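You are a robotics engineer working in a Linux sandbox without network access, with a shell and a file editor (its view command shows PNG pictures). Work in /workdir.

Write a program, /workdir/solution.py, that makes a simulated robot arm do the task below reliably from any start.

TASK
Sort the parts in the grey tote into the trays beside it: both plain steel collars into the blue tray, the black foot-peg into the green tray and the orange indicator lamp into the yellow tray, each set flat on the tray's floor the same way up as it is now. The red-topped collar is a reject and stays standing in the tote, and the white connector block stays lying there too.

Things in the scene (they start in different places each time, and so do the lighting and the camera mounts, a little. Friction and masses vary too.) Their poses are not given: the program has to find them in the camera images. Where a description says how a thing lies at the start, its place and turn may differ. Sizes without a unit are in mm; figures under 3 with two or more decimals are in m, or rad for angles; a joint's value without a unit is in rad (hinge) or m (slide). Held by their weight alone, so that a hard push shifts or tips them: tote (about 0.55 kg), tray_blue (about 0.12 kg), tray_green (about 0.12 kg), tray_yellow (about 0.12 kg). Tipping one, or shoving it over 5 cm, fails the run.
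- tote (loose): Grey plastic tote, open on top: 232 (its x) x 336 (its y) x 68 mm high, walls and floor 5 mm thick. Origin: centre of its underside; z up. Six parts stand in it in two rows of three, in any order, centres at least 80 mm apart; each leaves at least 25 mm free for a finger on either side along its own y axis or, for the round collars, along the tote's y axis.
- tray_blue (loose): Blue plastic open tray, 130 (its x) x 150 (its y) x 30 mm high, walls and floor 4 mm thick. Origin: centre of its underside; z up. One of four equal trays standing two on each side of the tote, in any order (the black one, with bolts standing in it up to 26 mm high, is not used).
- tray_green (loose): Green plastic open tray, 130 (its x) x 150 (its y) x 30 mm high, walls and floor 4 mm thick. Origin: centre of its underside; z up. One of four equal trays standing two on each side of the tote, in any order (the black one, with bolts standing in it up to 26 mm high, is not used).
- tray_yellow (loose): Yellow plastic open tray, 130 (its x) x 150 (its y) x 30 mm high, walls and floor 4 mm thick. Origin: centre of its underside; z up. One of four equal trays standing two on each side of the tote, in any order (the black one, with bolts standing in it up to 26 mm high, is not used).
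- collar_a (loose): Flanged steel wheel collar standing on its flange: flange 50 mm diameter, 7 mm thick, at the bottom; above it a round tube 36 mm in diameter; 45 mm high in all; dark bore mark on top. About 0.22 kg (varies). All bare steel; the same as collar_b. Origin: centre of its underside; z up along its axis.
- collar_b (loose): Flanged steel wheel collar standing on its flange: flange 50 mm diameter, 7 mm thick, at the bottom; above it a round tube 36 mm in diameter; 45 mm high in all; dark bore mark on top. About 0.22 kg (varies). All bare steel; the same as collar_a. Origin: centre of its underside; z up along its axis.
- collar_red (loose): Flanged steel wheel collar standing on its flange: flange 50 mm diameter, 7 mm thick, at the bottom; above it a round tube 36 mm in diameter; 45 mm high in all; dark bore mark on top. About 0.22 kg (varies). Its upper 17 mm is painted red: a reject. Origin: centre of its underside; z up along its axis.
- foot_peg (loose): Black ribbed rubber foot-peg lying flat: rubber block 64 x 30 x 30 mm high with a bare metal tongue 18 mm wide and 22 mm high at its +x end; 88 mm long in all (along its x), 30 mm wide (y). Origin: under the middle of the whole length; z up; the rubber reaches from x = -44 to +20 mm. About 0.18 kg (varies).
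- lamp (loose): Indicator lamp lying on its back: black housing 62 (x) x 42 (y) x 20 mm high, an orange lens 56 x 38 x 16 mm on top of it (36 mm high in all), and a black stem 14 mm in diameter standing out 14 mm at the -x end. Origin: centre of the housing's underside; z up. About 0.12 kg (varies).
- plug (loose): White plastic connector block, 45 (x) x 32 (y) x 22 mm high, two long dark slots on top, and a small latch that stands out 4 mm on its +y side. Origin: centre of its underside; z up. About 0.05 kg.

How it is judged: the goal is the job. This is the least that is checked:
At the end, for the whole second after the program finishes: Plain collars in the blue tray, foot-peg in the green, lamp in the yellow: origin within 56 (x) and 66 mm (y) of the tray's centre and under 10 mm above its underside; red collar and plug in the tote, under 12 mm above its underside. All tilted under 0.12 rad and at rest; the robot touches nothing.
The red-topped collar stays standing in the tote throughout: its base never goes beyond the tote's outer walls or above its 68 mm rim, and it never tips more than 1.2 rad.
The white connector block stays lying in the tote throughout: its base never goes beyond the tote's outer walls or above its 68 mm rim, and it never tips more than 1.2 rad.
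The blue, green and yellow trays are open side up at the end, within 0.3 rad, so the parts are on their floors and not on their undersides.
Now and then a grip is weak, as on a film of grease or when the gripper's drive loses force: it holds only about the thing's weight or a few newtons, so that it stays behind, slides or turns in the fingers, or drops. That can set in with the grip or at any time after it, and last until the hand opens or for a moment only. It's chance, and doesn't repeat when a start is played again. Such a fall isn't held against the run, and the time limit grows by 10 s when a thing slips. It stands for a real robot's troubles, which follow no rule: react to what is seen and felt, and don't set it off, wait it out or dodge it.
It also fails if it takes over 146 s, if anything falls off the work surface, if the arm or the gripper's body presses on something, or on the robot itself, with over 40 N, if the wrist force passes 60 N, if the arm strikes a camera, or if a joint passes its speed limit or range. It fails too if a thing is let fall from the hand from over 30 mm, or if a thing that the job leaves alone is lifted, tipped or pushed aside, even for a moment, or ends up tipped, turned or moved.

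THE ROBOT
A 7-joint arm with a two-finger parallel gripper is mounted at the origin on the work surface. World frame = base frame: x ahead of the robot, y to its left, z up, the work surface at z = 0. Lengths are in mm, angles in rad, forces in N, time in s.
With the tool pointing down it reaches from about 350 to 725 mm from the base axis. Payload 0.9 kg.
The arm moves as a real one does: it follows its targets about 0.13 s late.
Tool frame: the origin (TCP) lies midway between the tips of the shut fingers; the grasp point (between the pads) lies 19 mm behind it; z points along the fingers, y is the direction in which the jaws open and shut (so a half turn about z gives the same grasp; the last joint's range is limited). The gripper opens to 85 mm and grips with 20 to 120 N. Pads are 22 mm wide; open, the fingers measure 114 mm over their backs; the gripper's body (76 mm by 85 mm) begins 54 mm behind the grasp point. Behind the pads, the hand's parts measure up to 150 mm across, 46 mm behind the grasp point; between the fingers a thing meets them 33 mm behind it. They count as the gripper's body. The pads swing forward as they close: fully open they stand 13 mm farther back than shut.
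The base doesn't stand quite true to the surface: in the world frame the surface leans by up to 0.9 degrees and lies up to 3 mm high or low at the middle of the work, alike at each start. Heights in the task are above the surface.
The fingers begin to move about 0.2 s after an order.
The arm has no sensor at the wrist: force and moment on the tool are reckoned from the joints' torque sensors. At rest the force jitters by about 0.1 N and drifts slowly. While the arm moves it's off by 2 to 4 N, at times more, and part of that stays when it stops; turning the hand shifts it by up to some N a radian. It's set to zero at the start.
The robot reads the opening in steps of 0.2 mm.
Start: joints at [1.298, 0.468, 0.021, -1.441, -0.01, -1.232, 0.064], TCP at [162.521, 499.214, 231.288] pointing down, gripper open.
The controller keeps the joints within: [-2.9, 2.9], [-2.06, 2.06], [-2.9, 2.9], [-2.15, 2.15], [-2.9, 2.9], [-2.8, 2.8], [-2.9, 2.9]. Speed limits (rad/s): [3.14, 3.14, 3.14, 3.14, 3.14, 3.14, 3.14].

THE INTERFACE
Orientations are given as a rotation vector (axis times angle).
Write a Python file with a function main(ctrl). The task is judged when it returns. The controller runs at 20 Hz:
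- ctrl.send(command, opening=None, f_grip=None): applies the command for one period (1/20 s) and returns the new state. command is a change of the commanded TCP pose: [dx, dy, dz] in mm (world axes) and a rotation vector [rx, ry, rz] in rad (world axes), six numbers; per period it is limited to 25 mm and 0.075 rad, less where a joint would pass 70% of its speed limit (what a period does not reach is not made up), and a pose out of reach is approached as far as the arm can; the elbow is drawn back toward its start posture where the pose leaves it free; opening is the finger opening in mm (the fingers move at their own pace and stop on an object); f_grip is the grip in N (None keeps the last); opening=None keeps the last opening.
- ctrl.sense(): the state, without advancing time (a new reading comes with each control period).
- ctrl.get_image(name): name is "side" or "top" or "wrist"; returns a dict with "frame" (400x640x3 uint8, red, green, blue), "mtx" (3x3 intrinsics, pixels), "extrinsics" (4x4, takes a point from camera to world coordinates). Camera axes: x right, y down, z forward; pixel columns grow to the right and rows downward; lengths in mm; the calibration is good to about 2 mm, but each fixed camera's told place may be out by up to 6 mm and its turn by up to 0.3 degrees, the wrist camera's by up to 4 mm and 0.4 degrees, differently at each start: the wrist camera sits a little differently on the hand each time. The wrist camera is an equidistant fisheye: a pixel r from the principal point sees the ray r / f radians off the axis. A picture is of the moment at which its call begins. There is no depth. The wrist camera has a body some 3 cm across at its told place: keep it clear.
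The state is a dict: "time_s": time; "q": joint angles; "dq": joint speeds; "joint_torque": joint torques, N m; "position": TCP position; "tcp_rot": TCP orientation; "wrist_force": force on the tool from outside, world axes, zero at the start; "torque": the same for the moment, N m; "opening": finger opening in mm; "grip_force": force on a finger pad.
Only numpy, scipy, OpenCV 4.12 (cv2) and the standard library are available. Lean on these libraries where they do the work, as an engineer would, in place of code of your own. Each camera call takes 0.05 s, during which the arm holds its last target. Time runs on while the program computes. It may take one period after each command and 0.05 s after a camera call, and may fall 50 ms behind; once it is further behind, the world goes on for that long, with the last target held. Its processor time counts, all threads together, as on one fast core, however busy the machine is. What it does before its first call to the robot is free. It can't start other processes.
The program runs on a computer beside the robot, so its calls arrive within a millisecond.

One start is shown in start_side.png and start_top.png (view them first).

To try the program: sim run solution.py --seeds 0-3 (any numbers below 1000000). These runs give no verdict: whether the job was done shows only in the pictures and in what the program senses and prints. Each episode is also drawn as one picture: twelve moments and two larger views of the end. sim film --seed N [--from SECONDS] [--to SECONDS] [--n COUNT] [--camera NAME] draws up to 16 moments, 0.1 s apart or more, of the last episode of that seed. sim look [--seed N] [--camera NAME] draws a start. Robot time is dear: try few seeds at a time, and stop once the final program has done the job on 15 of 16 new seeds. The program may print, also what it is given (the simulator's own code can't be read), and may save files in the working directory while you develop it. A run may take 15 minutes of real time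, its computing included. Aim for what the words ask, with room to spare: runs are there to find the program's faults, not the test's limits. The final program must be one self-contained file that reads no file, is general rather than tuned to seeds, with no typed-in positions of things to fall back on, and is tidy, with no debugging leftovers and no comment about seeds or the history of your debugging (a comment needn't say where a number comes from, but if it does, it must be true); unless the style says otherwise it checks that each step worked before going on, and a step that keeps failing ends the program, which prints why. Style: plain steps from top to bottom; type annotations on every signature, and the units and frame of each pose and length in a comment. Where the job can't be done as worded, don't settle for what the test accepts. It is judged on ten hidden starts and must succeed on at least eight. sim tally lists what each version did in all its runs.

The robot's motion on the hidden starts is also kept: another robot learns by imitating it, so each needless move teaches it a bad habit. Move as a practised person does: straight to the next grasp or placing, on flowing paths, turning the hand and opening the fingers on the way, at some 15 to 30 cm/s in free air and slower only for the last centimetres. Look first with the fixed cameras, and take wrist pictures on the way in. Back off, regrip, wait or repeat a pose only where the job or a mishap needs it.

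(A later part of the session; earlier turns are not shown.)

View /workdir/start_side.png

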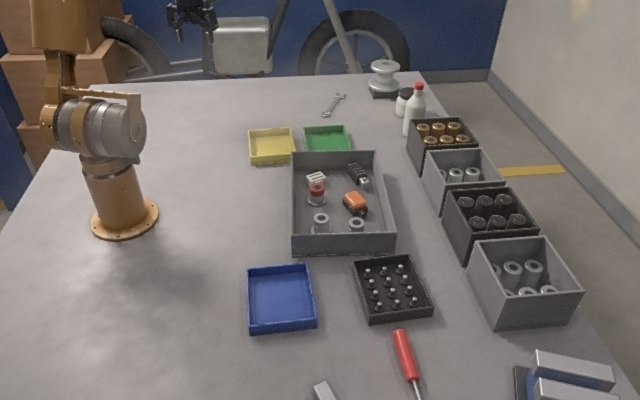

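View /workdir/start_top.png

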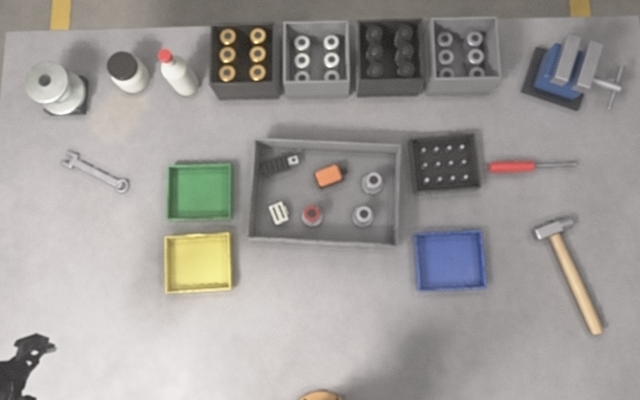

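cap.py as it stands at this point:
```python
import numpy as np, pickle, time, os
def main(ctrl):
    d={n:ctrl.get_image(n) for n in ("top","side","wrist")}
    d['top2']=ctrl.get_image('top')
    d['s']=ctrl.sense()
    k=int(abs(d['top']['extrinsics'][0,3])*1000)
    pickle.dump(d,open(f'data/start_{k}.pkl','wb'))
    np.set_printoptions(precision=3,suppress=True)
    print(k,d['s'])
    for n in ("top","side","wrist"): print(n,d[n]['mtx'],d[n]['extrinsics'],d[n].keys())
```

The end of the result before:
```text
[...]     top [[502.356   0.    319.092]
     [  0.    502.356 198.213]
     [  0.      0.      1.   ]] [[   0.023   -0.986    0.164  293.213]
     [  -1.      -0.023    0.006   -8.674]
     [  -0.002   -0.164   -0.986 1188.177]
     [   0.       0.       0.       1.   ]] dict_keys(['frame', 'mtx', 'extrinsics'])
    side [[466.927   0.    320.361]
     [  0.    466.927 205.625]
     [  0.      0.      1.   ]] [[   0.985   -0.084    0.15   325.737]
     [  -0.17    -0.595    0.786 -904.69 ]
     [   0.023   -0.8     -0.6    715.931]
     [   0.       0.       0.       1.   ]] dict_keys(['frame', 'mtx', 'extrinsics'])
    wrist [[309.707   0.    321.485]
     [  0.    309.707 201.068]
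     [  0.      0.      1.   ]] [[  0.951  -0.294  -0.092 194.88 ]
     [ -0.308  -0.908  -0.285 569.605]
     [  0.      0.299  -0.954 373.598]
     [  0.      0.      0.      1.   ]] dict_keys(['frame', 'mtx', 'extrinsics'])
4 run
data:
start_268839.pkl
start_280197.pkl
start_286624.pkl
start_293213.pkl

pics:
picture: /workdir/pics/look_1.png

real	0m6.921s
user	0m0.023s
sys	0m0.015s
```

```bash
cd /workdir; sed -i '/print/d' cap.py; echo "    print(k)" >> cap.py; sim run cap.py --seeds 4-15 | grep -A0 -E "^seed|^    [0-9]" | paste - - > map.txt; cd data; mv start_286624.pkl s0.pkl; mv start_268839.pkl s1.pkl; mv start_280197.pkl s2.pkl; mv start_293213.pkl s3.pkl; awk '{gsub(":","",$2); print "mv start_"$NF".pkl s"$2".pkl"}' ../map.txt | sh; ls; cd ..
cat > mont.py <<'E'
import pickle,cv2,numpy as np
D=[pickle.load(open(f'data/s{i}.pkl','rb')) for i in range(16)]
for n,sl in (('top',np.s_[80:330,110:530]),('side',np.s_[100:370,170:500])):
    im=np.vstack([np.hstack([D[r*4+c][n]['frame'][sl] for c in range(4)]) for r in range(4)])
    cv2.imwrite(f'pics/m_{n}.png',im[...,::-1])
cv2.imwrite('pics/w.png',cv2.resize(D[0]['wrist']['frame'][...,::-1],None,fx=2,fy=2))
E
python3 mont.py
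```

View /workdir/pics/m_top.png

View /workdir/pics/m_side.png

View /workdir/pics/w.png

```text
s0.pkl
s1.pkl
s2.pkl
s3.pkl
start_265848.pkl
start_269849.pkl
start_275659.pkl
start_276187.pkl
start_278911.pkl
start_279141.pkl
start_288516.pkl
start_300025.pkl
start_300844.pkl
start_303035.pkl
start_305505.pkl
start_306042.pkl
mv: cannot stat 'start_--.pkl': No such file or directory
sh: line 2: syntax error near unexpected token `)'
sh: line 2: `mv start_s).pkl sseed.pkl'
Traceback (most recent call last):
  File "/workdir/mont.py", line 2, in <module>
    D=[pickle.load(open(f'data/s{i}.pkl','rb')) for i in range(16)]
                   ~~~~^^^^^^^^^^^^^^^^^^^^^^^
FileNotFoundError: [Errno 2] No such file or directory: 'data/s4.pkl'
```

```text
The path /workdir/pics/m_top.png does not exist. Please provide a valid path.
```

```text
The path /workdir/pics/m_side.png does not exist. Please provide a valid path.
```

```text
The path /workdir/pics/w.png does not exist. Please provide a valid path.
```

```bash
cd /workdir; python3 - <<'E'
import re,os
t=open('map.txt').read()
for s,k in zip(re.findall(r'seed (\d+)',t),re.findall(r'\d{6}',t)): os.rename(f'data/start_{k}.pkl',f'data/s{s}.pkl')
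E
python3 mont.py
```

View /workdir/pics/m_top.png

View /workdir/pics/m_side.png

View /workdir/pics/w.png

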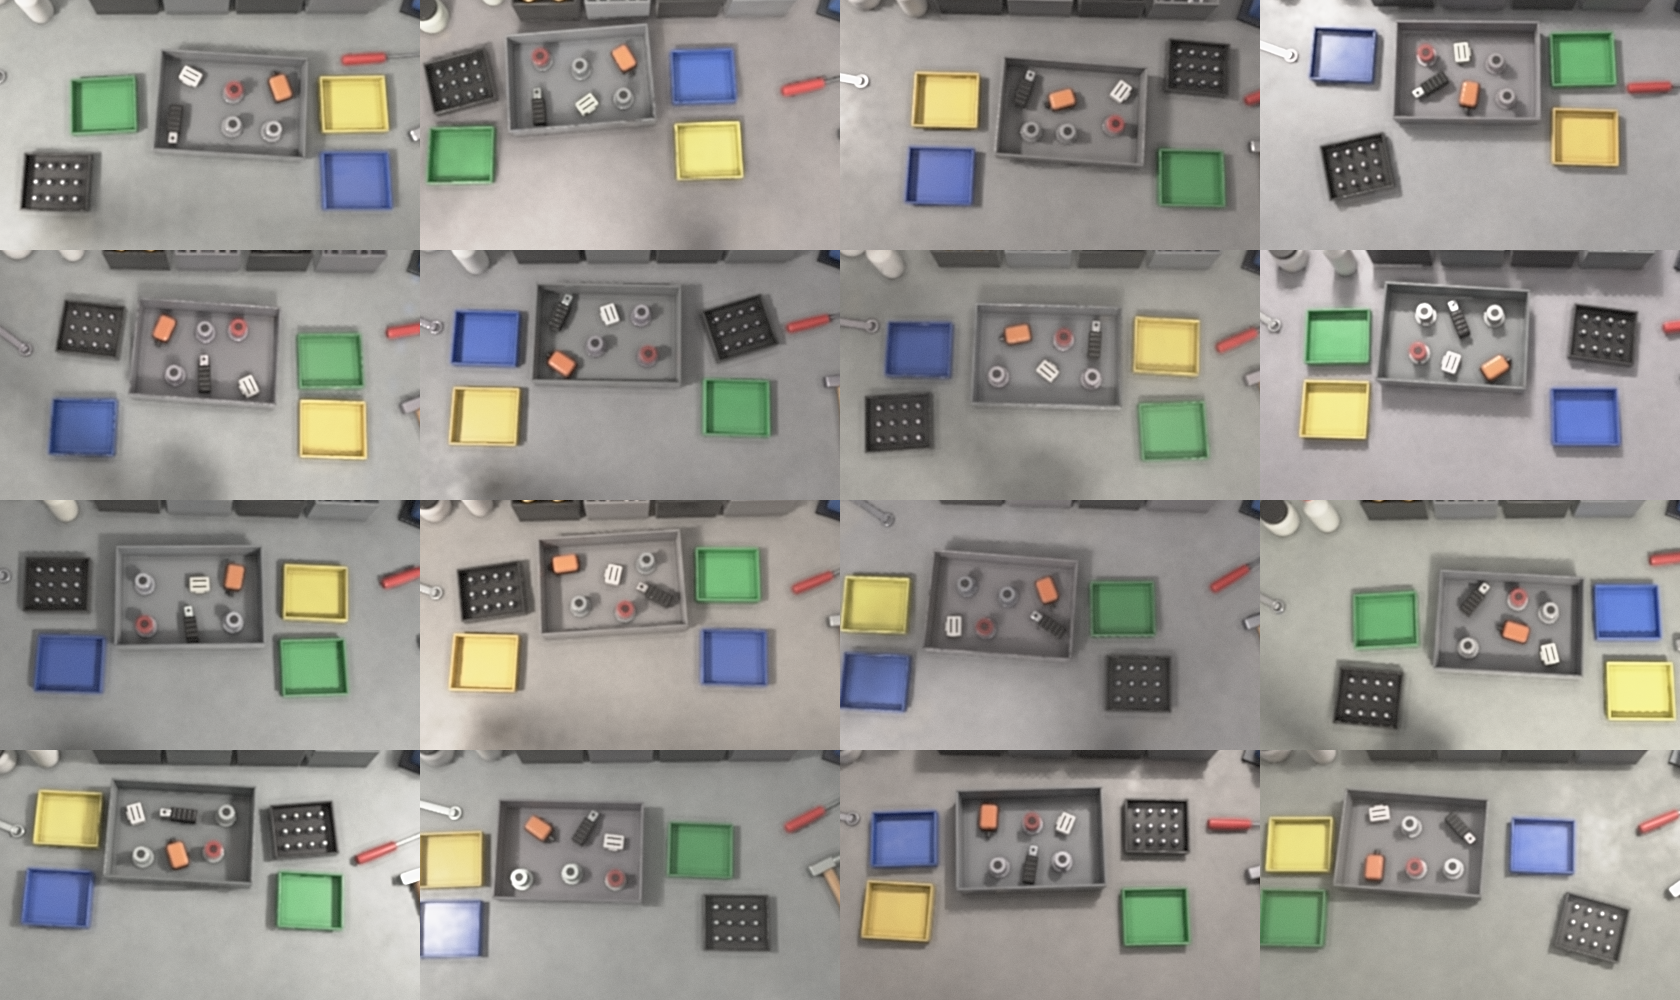

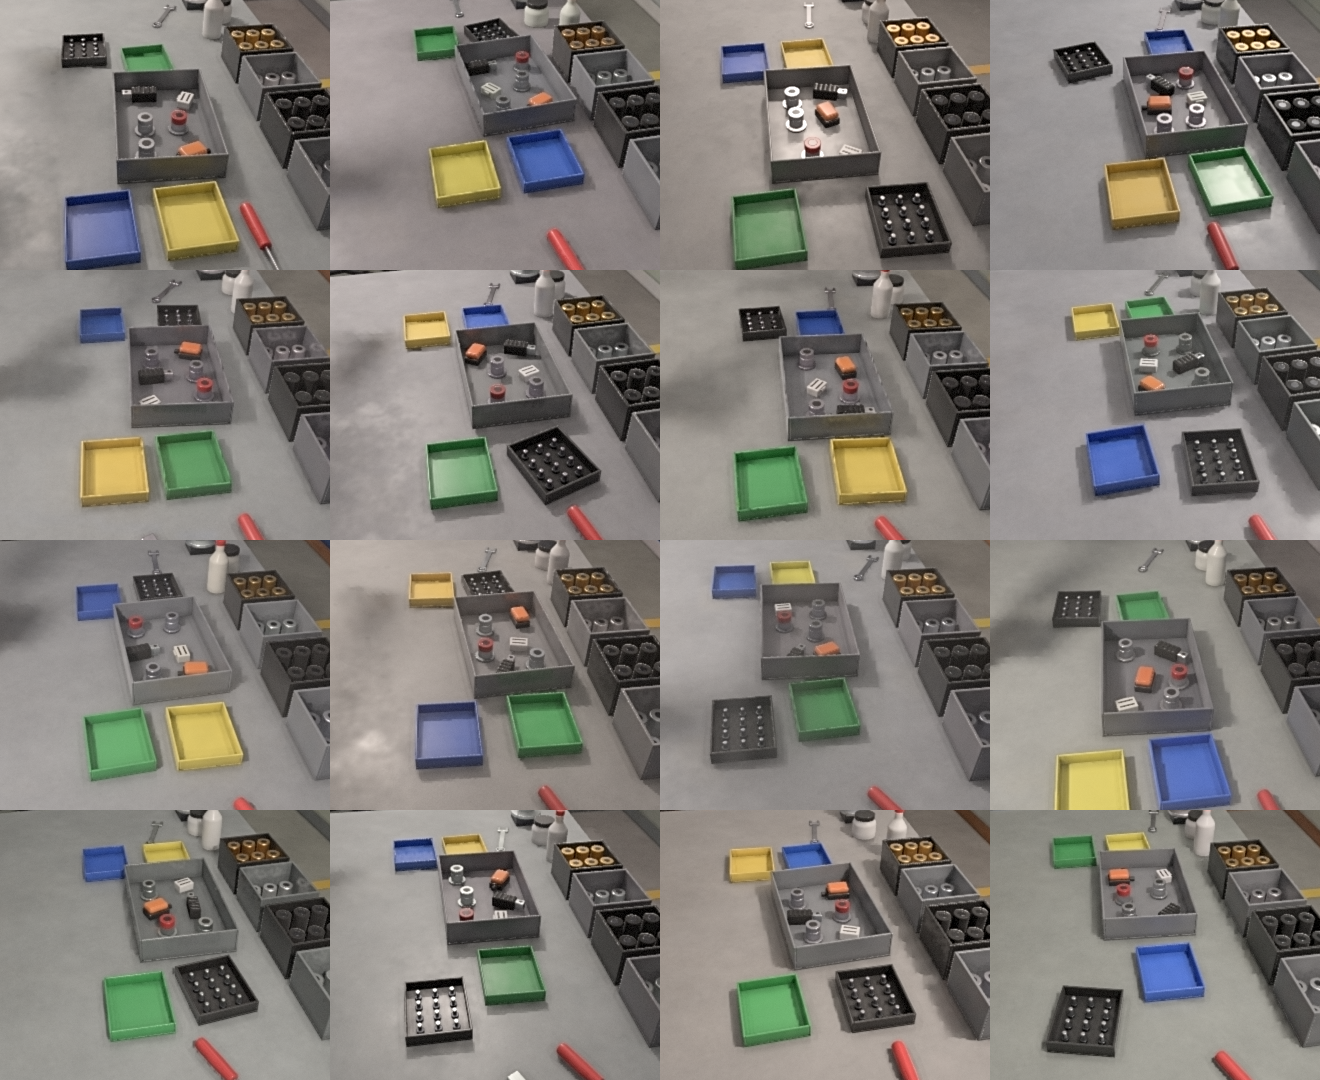

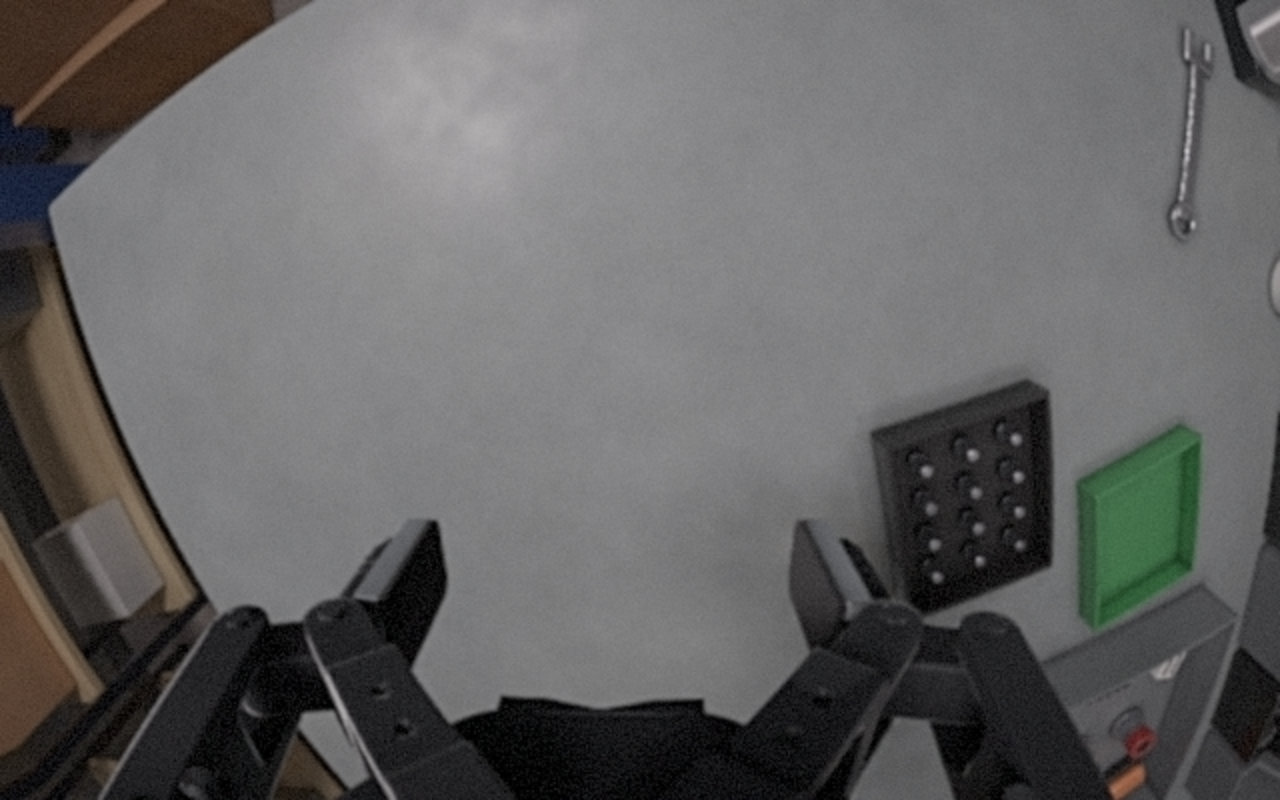

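```bash
cd /workdir; cat > o.py <<'E'
import pickle,cv2,numpy as np
D=[pickle.load(open(f'data/s{i}.pkl','rb')) for i in range(16)]
def ortho(v,z,x0,x1,y0,y1,s):
    X,Y=np.meshgrid(np.arange(x0,x1,s),np.arange(y0,y1,s),indexing='ij')
    P=np.stack([X,Y,np.full_like(X,z)],-1);E=v['extrinsics']
    C=(P-E[:3,3])@E[:3,:3];K=v['mtx']
    uv=(C[...,:2]/C[...,2:]*K[0,0]+K[:2,2]).astype(np.float32)
    return cv2.remap(v['frame'],uv,None,cv2.INTER_CUBIC)
im=np.vstack([np.hstack([ortho(D[r*4+c]['top'],45,370,700,-230,230,1.) for c in range(4)]) for r in range(4)])
cv2.imwrite('pics/o.png',im[...,::-1])
im=np.vstack([np.hstack([cv2.resize(D[r*2+c]['wrist']['frame'][240:340,160:480],None,fx=3,fy=3,interpolation=cv2.INTER_CUBIC) for c in range(2)]) for r in range(4)])
cv2.imwrite('pics/w.png',im[...,::-1])
from scipy.spatial.transform import Rotation as R
s=D[0]['s'];T=np.eye(4);T[:3,:3]=R.from_rotvec(s['tcp_rot']).as_matrix();T[:3,3]=s['position']
print(np.round(np.linalg.inv(T)@D[0]['wrist']['extrinsics'],3),T.round(3))
print((D[0]['top']['frame'].astype(float)-D[0]['top2']['frame']).std())
E
python3 o.py
```

View /workdir/pics/o.png

View /workdir/pics/w.png

```text
[[ 1.00000e-03 -9.54000e-01 -2.99000e-01  7.69000e+01]
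 [ 1.00000e+00  1.00000e-03  1.00000e-03  9.01000e+00]
 [-1.00000e-03 -2.99000e-01  9.54000e-01 -1.42753e+02]
 [ 0.00000e+00  0.00000e+00  0.00000e+00  1.00000e+00]] [[ 3.10000e-01  9.51000e-01 -0.00000e+00  1.62458e+02]
 [ 9.51000e-01 -3.10000e-01 -1.00000e-03  4.99171e+02]
 [-1.00000e-03 -0.00000e+00 -1.00000e+00  2.30906e+02]
 [ 0.00000e+00  0.00000e+00  0.00000e+00  1.00000e+00]]
2.4700650544598797
```

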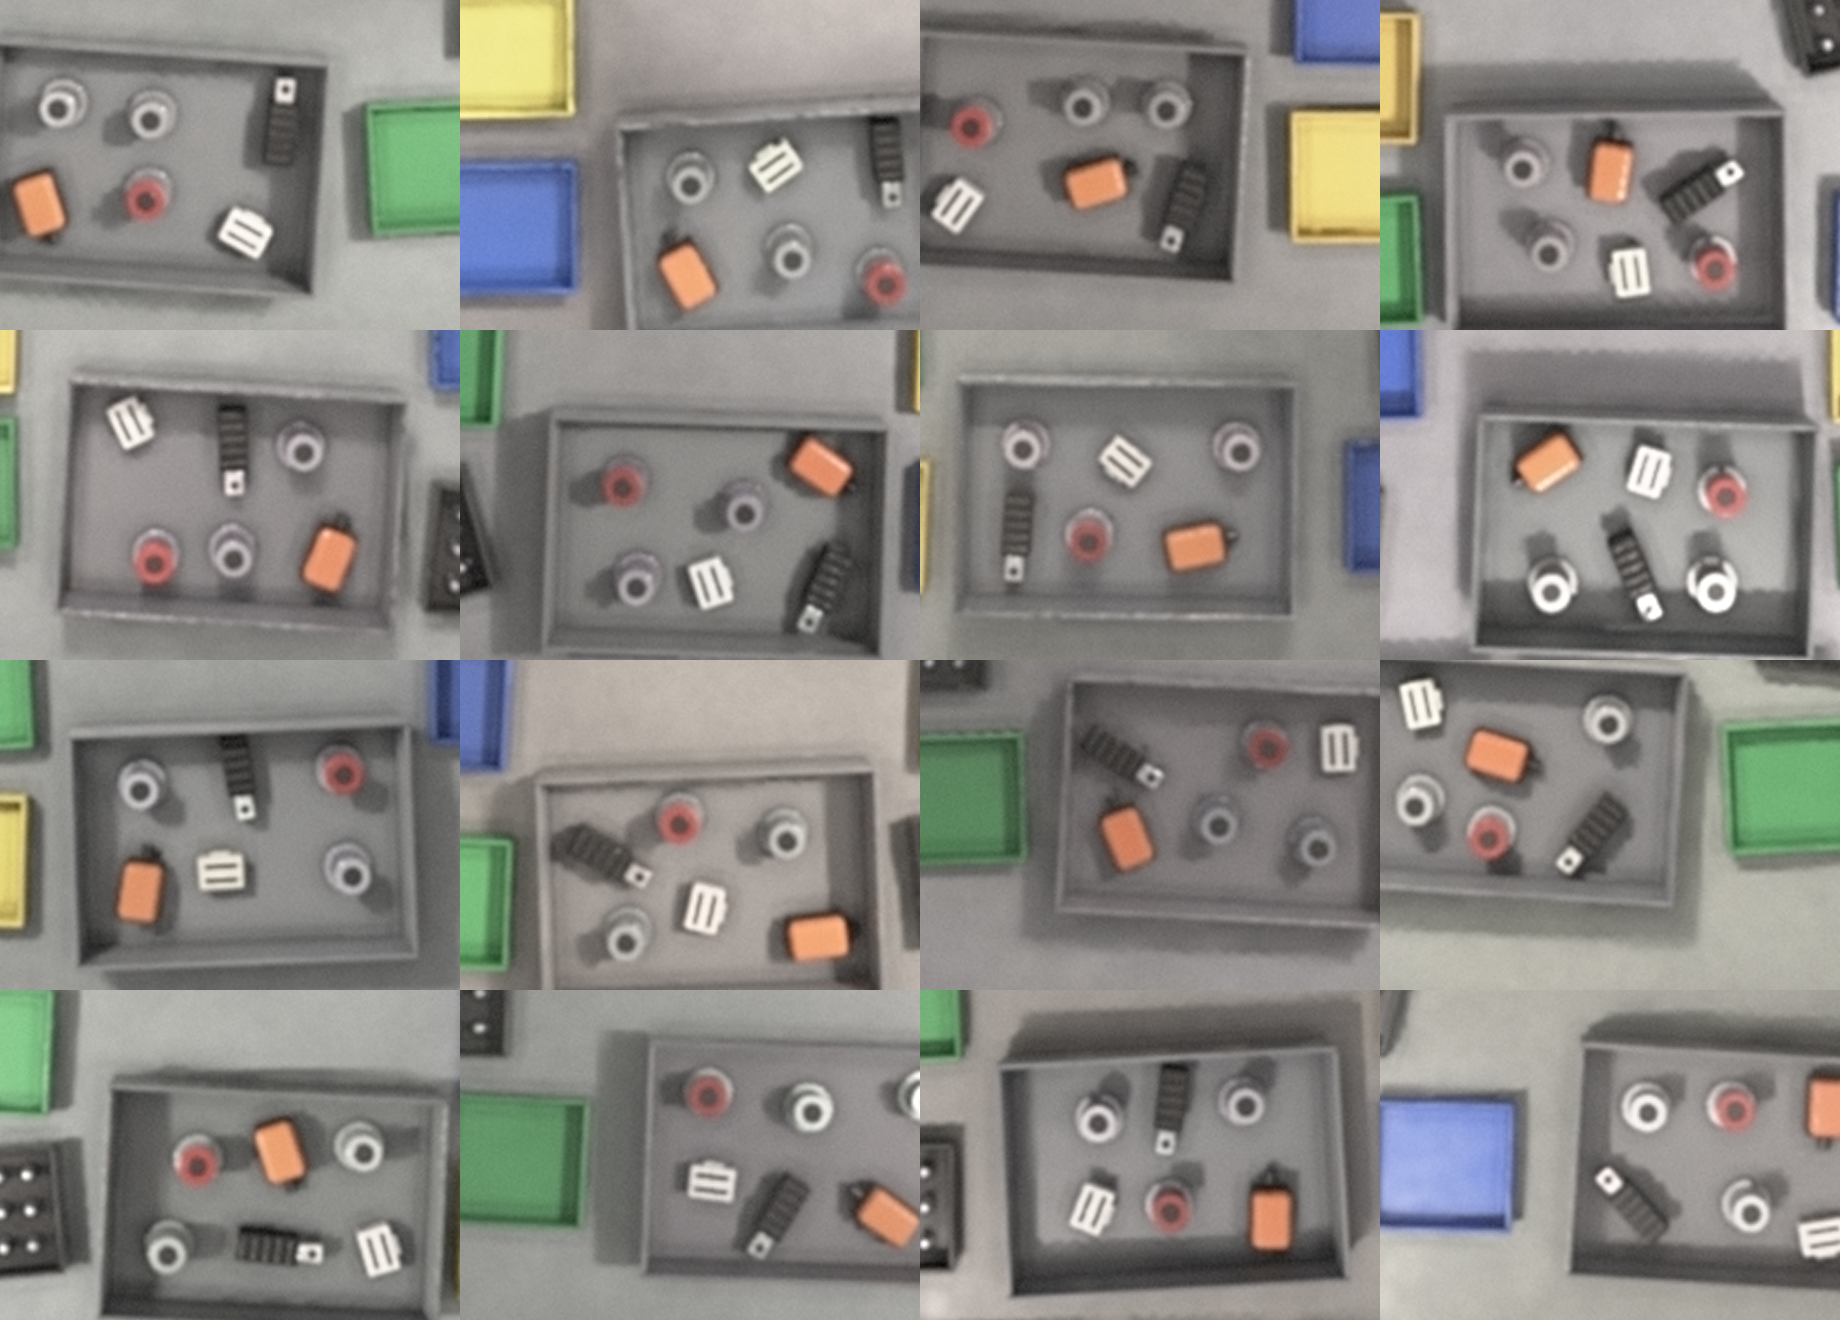

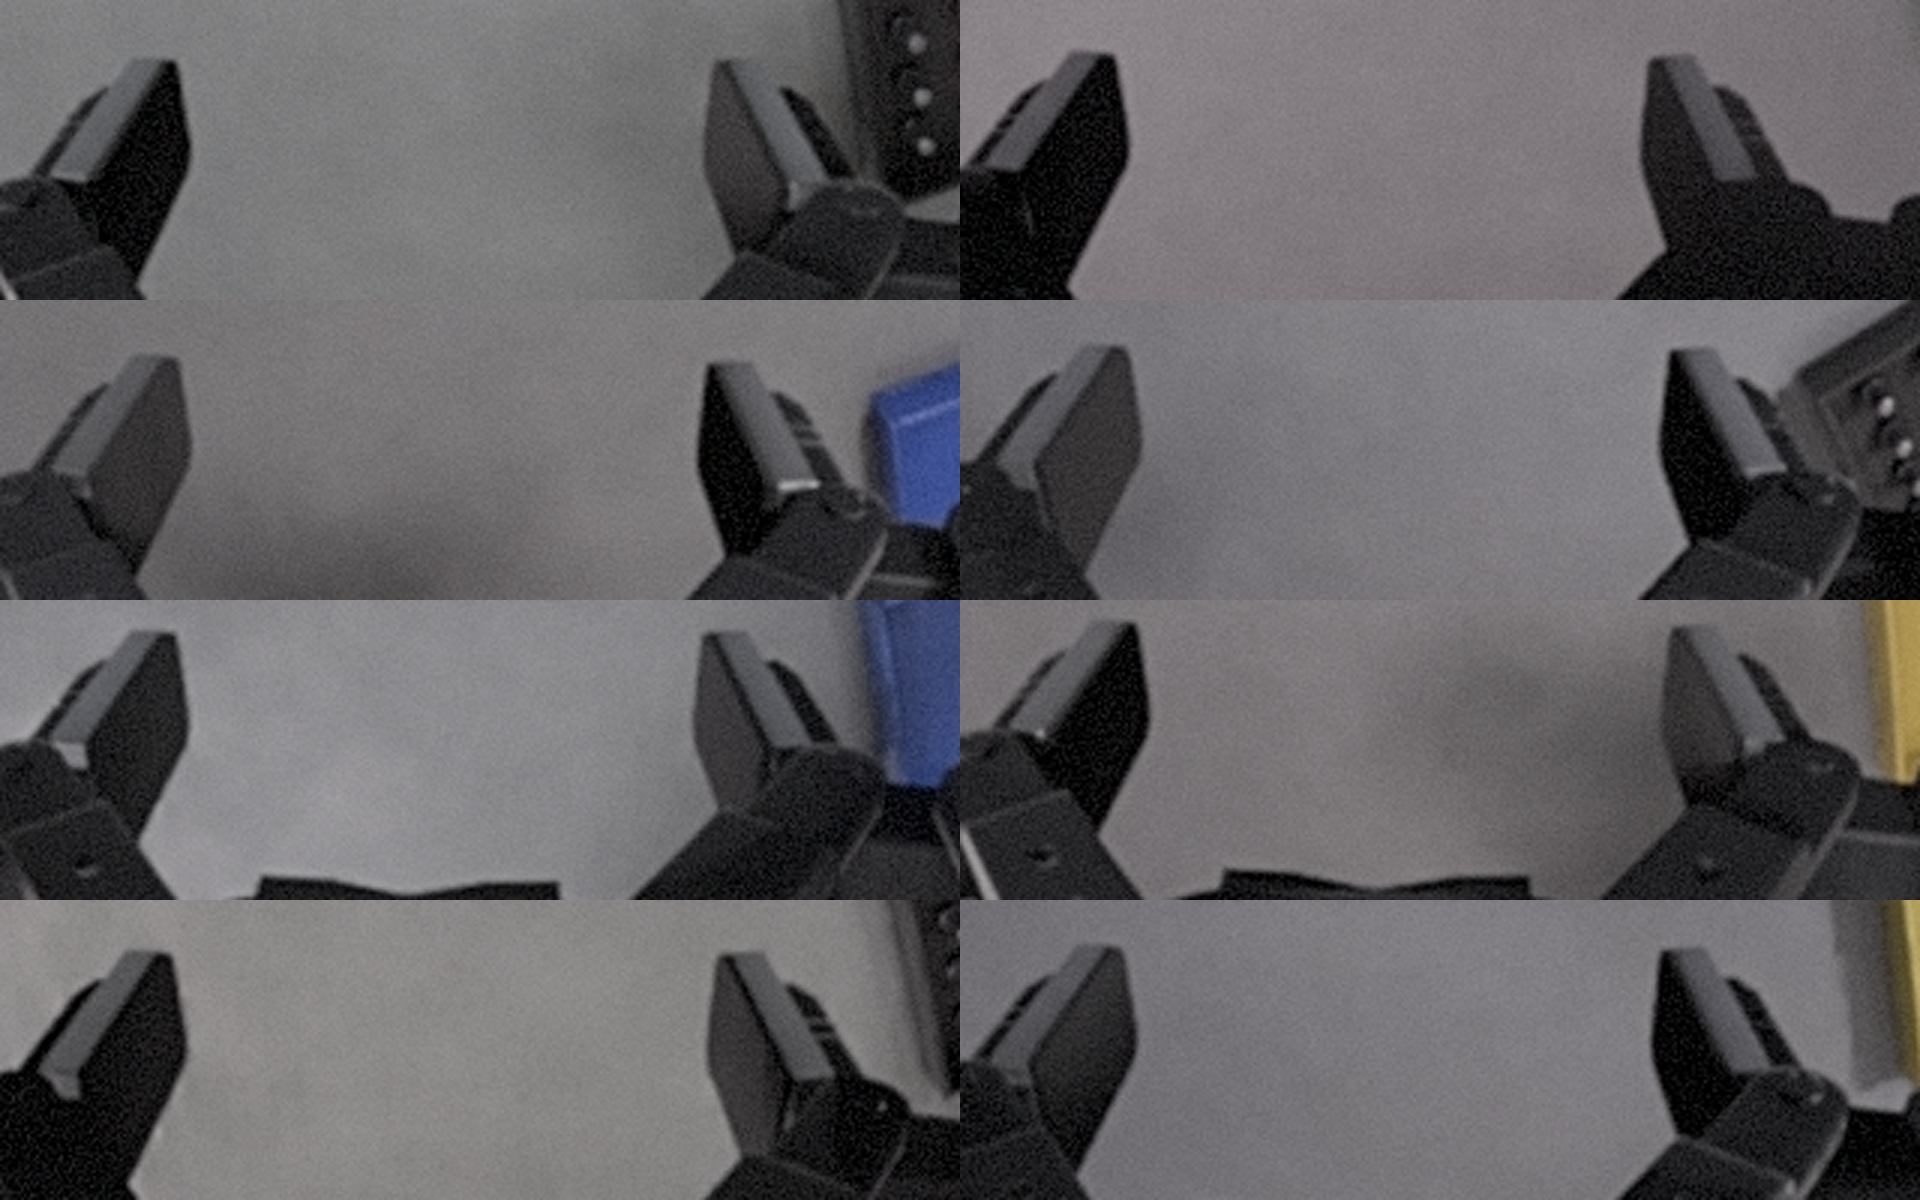

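```bash
cd /workdir; cat > fly.py <<'E'
import numpy as np, pickle, cv2
from scipy.spatial.transform import Rotation as R
def main(ctrl):
    top=ctrl.get_image('top'); w0=ctrl.get_image('wrist'); s=ctrl.sense()
    hsv=cv2.cvtColor(top['frame'],cv2.COLOR_RGB2HSV)
    m=cv2.inRange(hsv,(6,110,120),(15,255,255)); m[:90]=0; m[300:]=0; m[:,:150]=0;m[:,480:]=0
    n,l,st,c=cv2.connectedComponentsWithStats(m); u=c[1+np.argmax(st[1:,4])]
    E=top['extrinsics'];d=E[:3,:3]@np.linalg.solve(top['mtx'],[*u,1]);L=E[:3,3]+d*(38-E[2,3])/d[2]
    p=s['position'].copy();r=R.from_rotvec(s['tcp_rot']);log=[];ims=[]
    def go(q,yaw,T,op=None,shots=()):
        nonlocal p,r
        r1=R.from_euler('z',yaw)*R.from_euler('x',np.pi);dr=(r1*r.inv()).as_rotvec();dp=np.array(q)-p
        n=int(T*20);t=np.linspace(0,1,n+1);a=np.diff(t*t*(3-2*t))
        for i,k in enumerate(list(a)+[0]*8):
            p=p+k*dp;st=ctrl.send(np.r_[k*dp,k*dr],op);log.append((p.copy(),st))
            if i in shots: ims.append((ctrl.get_image('wrist'),st))
        r=r1;ims.append((ctrl.get_image('wrist'),st))
    go([L[0],L[1],160],0.3,3,55,(35,45))
    go([L[0],L[1],95],0.3,.8,None,(10,))
    go([520,0,110],-1.2,1.8,None,(18,))
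    go([520,0,110],1.5,3,40,(30,))
    pickle.dump(dict(top=top,w0=w0,log=log,ims=ims),open(f'data/fly_{int(E[0,3])}.pkl','wb'))
E
sim run fly.py --seeds 0-1; sim run fly.py --seeds 10; ls data/fly*; python3 - <<'E'
import pickle,glob,cv2,numpy as np
F=[pickle.load(open(f,'rb')) for f in sorted(glob.glob('data/fly*'))]
cv2.imwrite('pics/w.png',np.vstack([np.hstack([f['ims'][i][0]['frame'] for f in F]) for i in (1,4,6,7)])[...,::-1])
np.set_printoptions(precision=2,suppress=True,linewidth=200)
for p,s in F[0]['log'][:100:3]: print(round(s['time_s'],2),p,s['position']-p,s['wrist_force'],round(s['opening'],1),s['q'])
for p,s in F[0]['log'][100::12]: print(round(s['time_s'],2),p,s['position']-p,s['wrist_force'],round(s['opening'],1),s['q'])
E
```

View /workdir/pics/w.png

```text
seed 0: ran (12.05 s)
  peaks (forces smoothed over 0.04 s; joint_speed as a share of its limit): {'wrist_N': 1.76, 'joint_speed': 0.4}
seed 1: ran (12.05 s)
  peaks (forces smoothed over 0.04 s; joint_speed as a share of its limit): {'wrist_N': 1.49, 'joint_speed': 0.35}
seed 0 drawn, picture: /workdir/pics/film_18_0.png
seed 1 drawn, picture: /workdir/pics/film_18_1.png
2 run
seed 10: ran (12.05 s)
  peaks (forces smoothed over 0.04 s; joint_speed as a share of its limit): {'wrist_N': 1.39, 'joint_speed': 0.35}
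seed 10 drawn, picture: /workdir/pics/film_19_10.png
1 run
data/fly_268.pkl
data/fly_286.pkl
data/fly_305.pkl
0.15 [162.85 498.71 230.81] [-0.39  0.45  0.09] [-0.03 -0.06  0.04] 85.4 [ 1.3   0.47  0.02 -1.44 -0.01 -1.23  0.06]
0.3 [168.62 492.71 229.97] [-5.78  6.37  0.93] [-0.5   0.57  0.15] 85.4 [ 1.3   0.47  0.02 -1.44 -0.01 -1.23  0.06]
0.45 [180.69 480.18 228.2 ] [-10.57  11.74   1.59] [-0.59  1.55  0.41] 66.3 [ 1.29  0.46  0.01 -1.46 -0.01 -1.22  0.06]
0.6 [198.33 461.85 225.62] [-14.1   15.22   2.4 ] [ 0.06  0.45 -0.41] 55.1 [ 1.26  0.45 -0.   -1.49  0.   -1.21  0.04]
0.75 [220.82 438.5  222.33] [-17.55  18.79   3.11] [-1.23  1.18 -1.06] 55.1 [ 1.23  0.43 -0.03 -1.53  0.01 -1.19  0.03]
0.9 [247.43 410.87 218.44] [-20.64  22.01   3.63] [-0.48  1.57  0.51] 55.1 [ 1.18  0.41 -0.05 -1.56  0.02 -1.16 -0.  ]
1.05 [277.42 379.72 214.05] [-23.36  24.84   4.1 ] [-0.66 -0.24  0.56] 55.1 [ 1.13  0.4  -0.08 -1.6   0.03 -1.14 -0.03]
1.2 [310.08 345.8  209.27] [-25.56  27.08   4.48] [-0.72  0.92  0.63] 55.1 [ 1.06  0.39 -0.11 -1.63  0.05 -1.12 -0.08]
1.35 [344.68 309.86 204.21] [-27.2   28.75   5.5 ] [-1.03 -0.17  0.3 ] 55.1 [ 0.98  0.39 -0.14 -1.65  0.06 -1.11 -0.12]
1.5 [380.49 272.67 198.97] [-28.29  29.71   7.38] [-0.84  0.24  0.55] 55.1 [ 0.89  0.4  -0.16 -1.65  0.07 -1.09 -0.17]
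1.65 [416.79 234.98 193.66] [-30.61  28.69   6.04] [-1.57  0.42  0.09] 55.1 [ 0.79  0.42 -0.18 -1.64  0.08 -1.09 -0.22]
1.8 [452.84 197.54 188.39] [-30.25  28.87   6.17] [-2.42  0.63 -0.31] 55.1 [ 0.69  0.45 -0.19 -1.61  0.1  -1.09 -0.27]
2.0 [487.92 161.1  183.26] [-19.3   17.88   4.64] [-0.46 -0.74  0.87] 55.1 [ 0.56  0.5  -0.2  -1.55  0.11 -1.09 -0.31]
2.15 [521.31 126.43 178.37] [-26.86  24.94   6.32] [-2.65  0.98 -0.59] 55.1 [ 0.48  0.54 -0.2  -1.5   0.11 -1.11 -0.33]
2.3 [552.27  94.27 173.84] [-25.36  22.31   6.49] [-2.29  0.79 -0.02] 55.1 [ 0.39  0.59 -0.19 -1.43  0.12 -1.13 -0.35]
2.45 [580.09  65.38 169.77] [-23.09  19.75   6.04] [-2.13  0.48 -0.28] 55.1 [ 0.31  0.64 -0.18 -1.35  0.12 -1.16 -0.35]
2.65 [604.03  40.52 166.27] [-19.04  15.43   5.05] [-3.01  0.87  0.22] 55.1 [ 0.23  0.69 -0.17 -1.27  0.11 -1.19 -0.35]
2.8 [623.37  20.43 163.44] [-16.46  13.48   5.18] [-2.77  1.03 -0.47] 55.1 [ 0.18  0.73 -0.15 -1.19  0.11 -1.22 -0.34]
2.95 [637.38   5.88 161.39] [-12.31   8.63   4.27] [-3.73  0.08  0.14] 55.1 [ 0.13  0.77 -0.13 -1.13  0.1  -1.25 -0.32]
3.1 [645.33  -2.38 160.23] [-7.46  3.37  3.42] [-3.29  0.38  0.17] 55.1 [ 0.1   0.8  -0.11 -1.07  0.08 -1.27 -0.31]
3.25 [646.91  -4.02 160.  ] [-1.92 -0.43  1.81] [-2.09  0.42 -0.21] 55.1 [ 0.08  0.82 -0.09 -1.04  0.07 -1.28 -0.3 ]
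3.4 [646.91  -4.02 160.  ] [-0.44 -0.23  0.81] [-3.17  0.4   0.47] 55.1 [ 0.07  0.82 -0.08 -1.04  0.06 -1.28 -0.3 ]
3.55 [646.91  -4.02 160.  ] [0.18 0.33 0.15] [-2.58  0.86  0.18] 55.1 [ 0.07  0.82 -0.07 -1.04  0.05 -1.28 -0.29]
3.75 [646.91  -4.02 157.21] [0.71 0.3  2.18] [-2.33  0.89 -0.02] 55.1 [ 0.06  0.82 -0.06 -1.04  0.04 -1.28 -0.29]
3.9 [646.91  -4.02 144.92] [ 0.38  0.14 10.35] [-3.02  0.96  0.48] 55.1 [ 0.06  0.82 -0.05 -1.05  0.04 -1.27 -0.28]
4.05 [646.91  -4.02 127.5 ] [ 0.8   0.11 17.04] [-3.14  0.9   0.53] 55.1 [ 0.06  0.82 -0.04 -1.07  0.03 -1.24 -0.28]
4.2 [646.91  -4.02 110.08] [ 0.19  0.13 15.19] [-2.71 -0.28 -0.1 ] 55.1 [ 0.06  0.84 -0.04 -1.1   0.03 -1.2  -0.28]
4.4 [646.91  -4.02  97.79] [0.04 0.03 9.17] [-3.48  0.42 -0.13] 55.1 [ 0.05  0.86 -0.03 -1.12  0.02 -1.16 -0.27]
4.55 [646.91  -4.02  95.  ] [-0.13  0.12  2.48] [-2.93  0.04 -0.87] 55.1 [ 0.05  0.86 -0.02 -1.13  0.02 -1.14 -0.27]
4.7 [646.91  -4.02  95.  ] [-0.02  0.08  0.23] [-3.32 -0.21 -0.13] 55.1 [ 0.05  0.87 -0.02 -1.14  0.01 -1.14 -0.27]
4.85 [646.91  -4.02  95.  ] [-0.09  0.07 -0.6 ] [-2.91 -0.06  0.25] 55.1 [ 0.04  0.87 -0.01 -1.14  0.01 -1.14 -0.27]
5.05 [645.78  -3.98  95.13] [ 0.69  0.06 -1.69] [-2.99 -0.2   0.21] 55.1 [ 0.04  0.87 -0.   -1.14  0.   -1.14 -0.26]
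5.2 [640.24  -3.8   95.79] [ 4.4  -0.2  -1.68] [-2.37  0.74  0.69] 55.1 [ 0.04  0.86 -0.   -1.15  0.   -1.13 -0.23]
5.35 [630.89  -3.51  96.89] [ 7.69 -1.41 -1.64] [-2.53  0.07  0.46] 55.1 [ 0.05  0.85 -0.02 -1.17  0.01 -1.12 -0.17]
5.4 [627.08  -3.39  97.34] [ 8.55 -1.6  -1.72] [-2.42 -0.01  0.91] 55.1 [ 0.05  0.84 -0.03 -1.19  0.02 -1.11 -0.14]
6.05 [567.74  -1.51 104.36] [10.57 -1.5  -1.6 ] [-3.73  1.36  0.37] 55.1 [ 0.15  0.75 -0.19 -1.38  0.15 -1.03  0.45]
6.65 [522.5   -0.08 109.7 ] [ 5.55 -1.12 -1.11] [-3.72  4.29  0.32] 55.1 [ 0.24  0.69 -0.31 -1.53  0.23 -0.97  0.97]
7.3 [520.   0. 110.] [0.08 0.38 0.38] [-3.9   3.97 -0.08] 55.1 [ 0.23  0.66 -0.27 -1.56  0.2  -0.95  1.09]
7.9 [520.   0. 110.] [0.06 0.09 0.4 ] [-4.16  2.85  0.24] 40.0 [ 0.17  0.63 -0.17 -1.59  0.13 -0.93  0.93]
8.5 [520.   0. 110.] [0.07 0.08 0.45] [-4.24  1.18  0.41] 40.0 [ 0.05  0.59  0.   -1.63 -0.   -0.92  0.4 ]
9.15 [520.   0. 110.] [0.1  0.12 0.5 ] [-1.66 -1.08  0.79] 40.0 [-0.07  0.56  0.18 -1.67 -0.12 -0.91 -0.29]
9.75 [520.   0. 110.] [0.77 0.21 0.56] [-0.18  0.91  1.23] 40.0 [-0.15  0.55  0.3  -1.7  -0.2  -0.91 -0.92]
10.35 [520.   0. 110.] [ 0.47 -0.29  0.44] [1.3  0.47 0.15] 40.0 [-0.16  0.55  0.32 -1.71 -0.21 -0.91 -1.25]
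```

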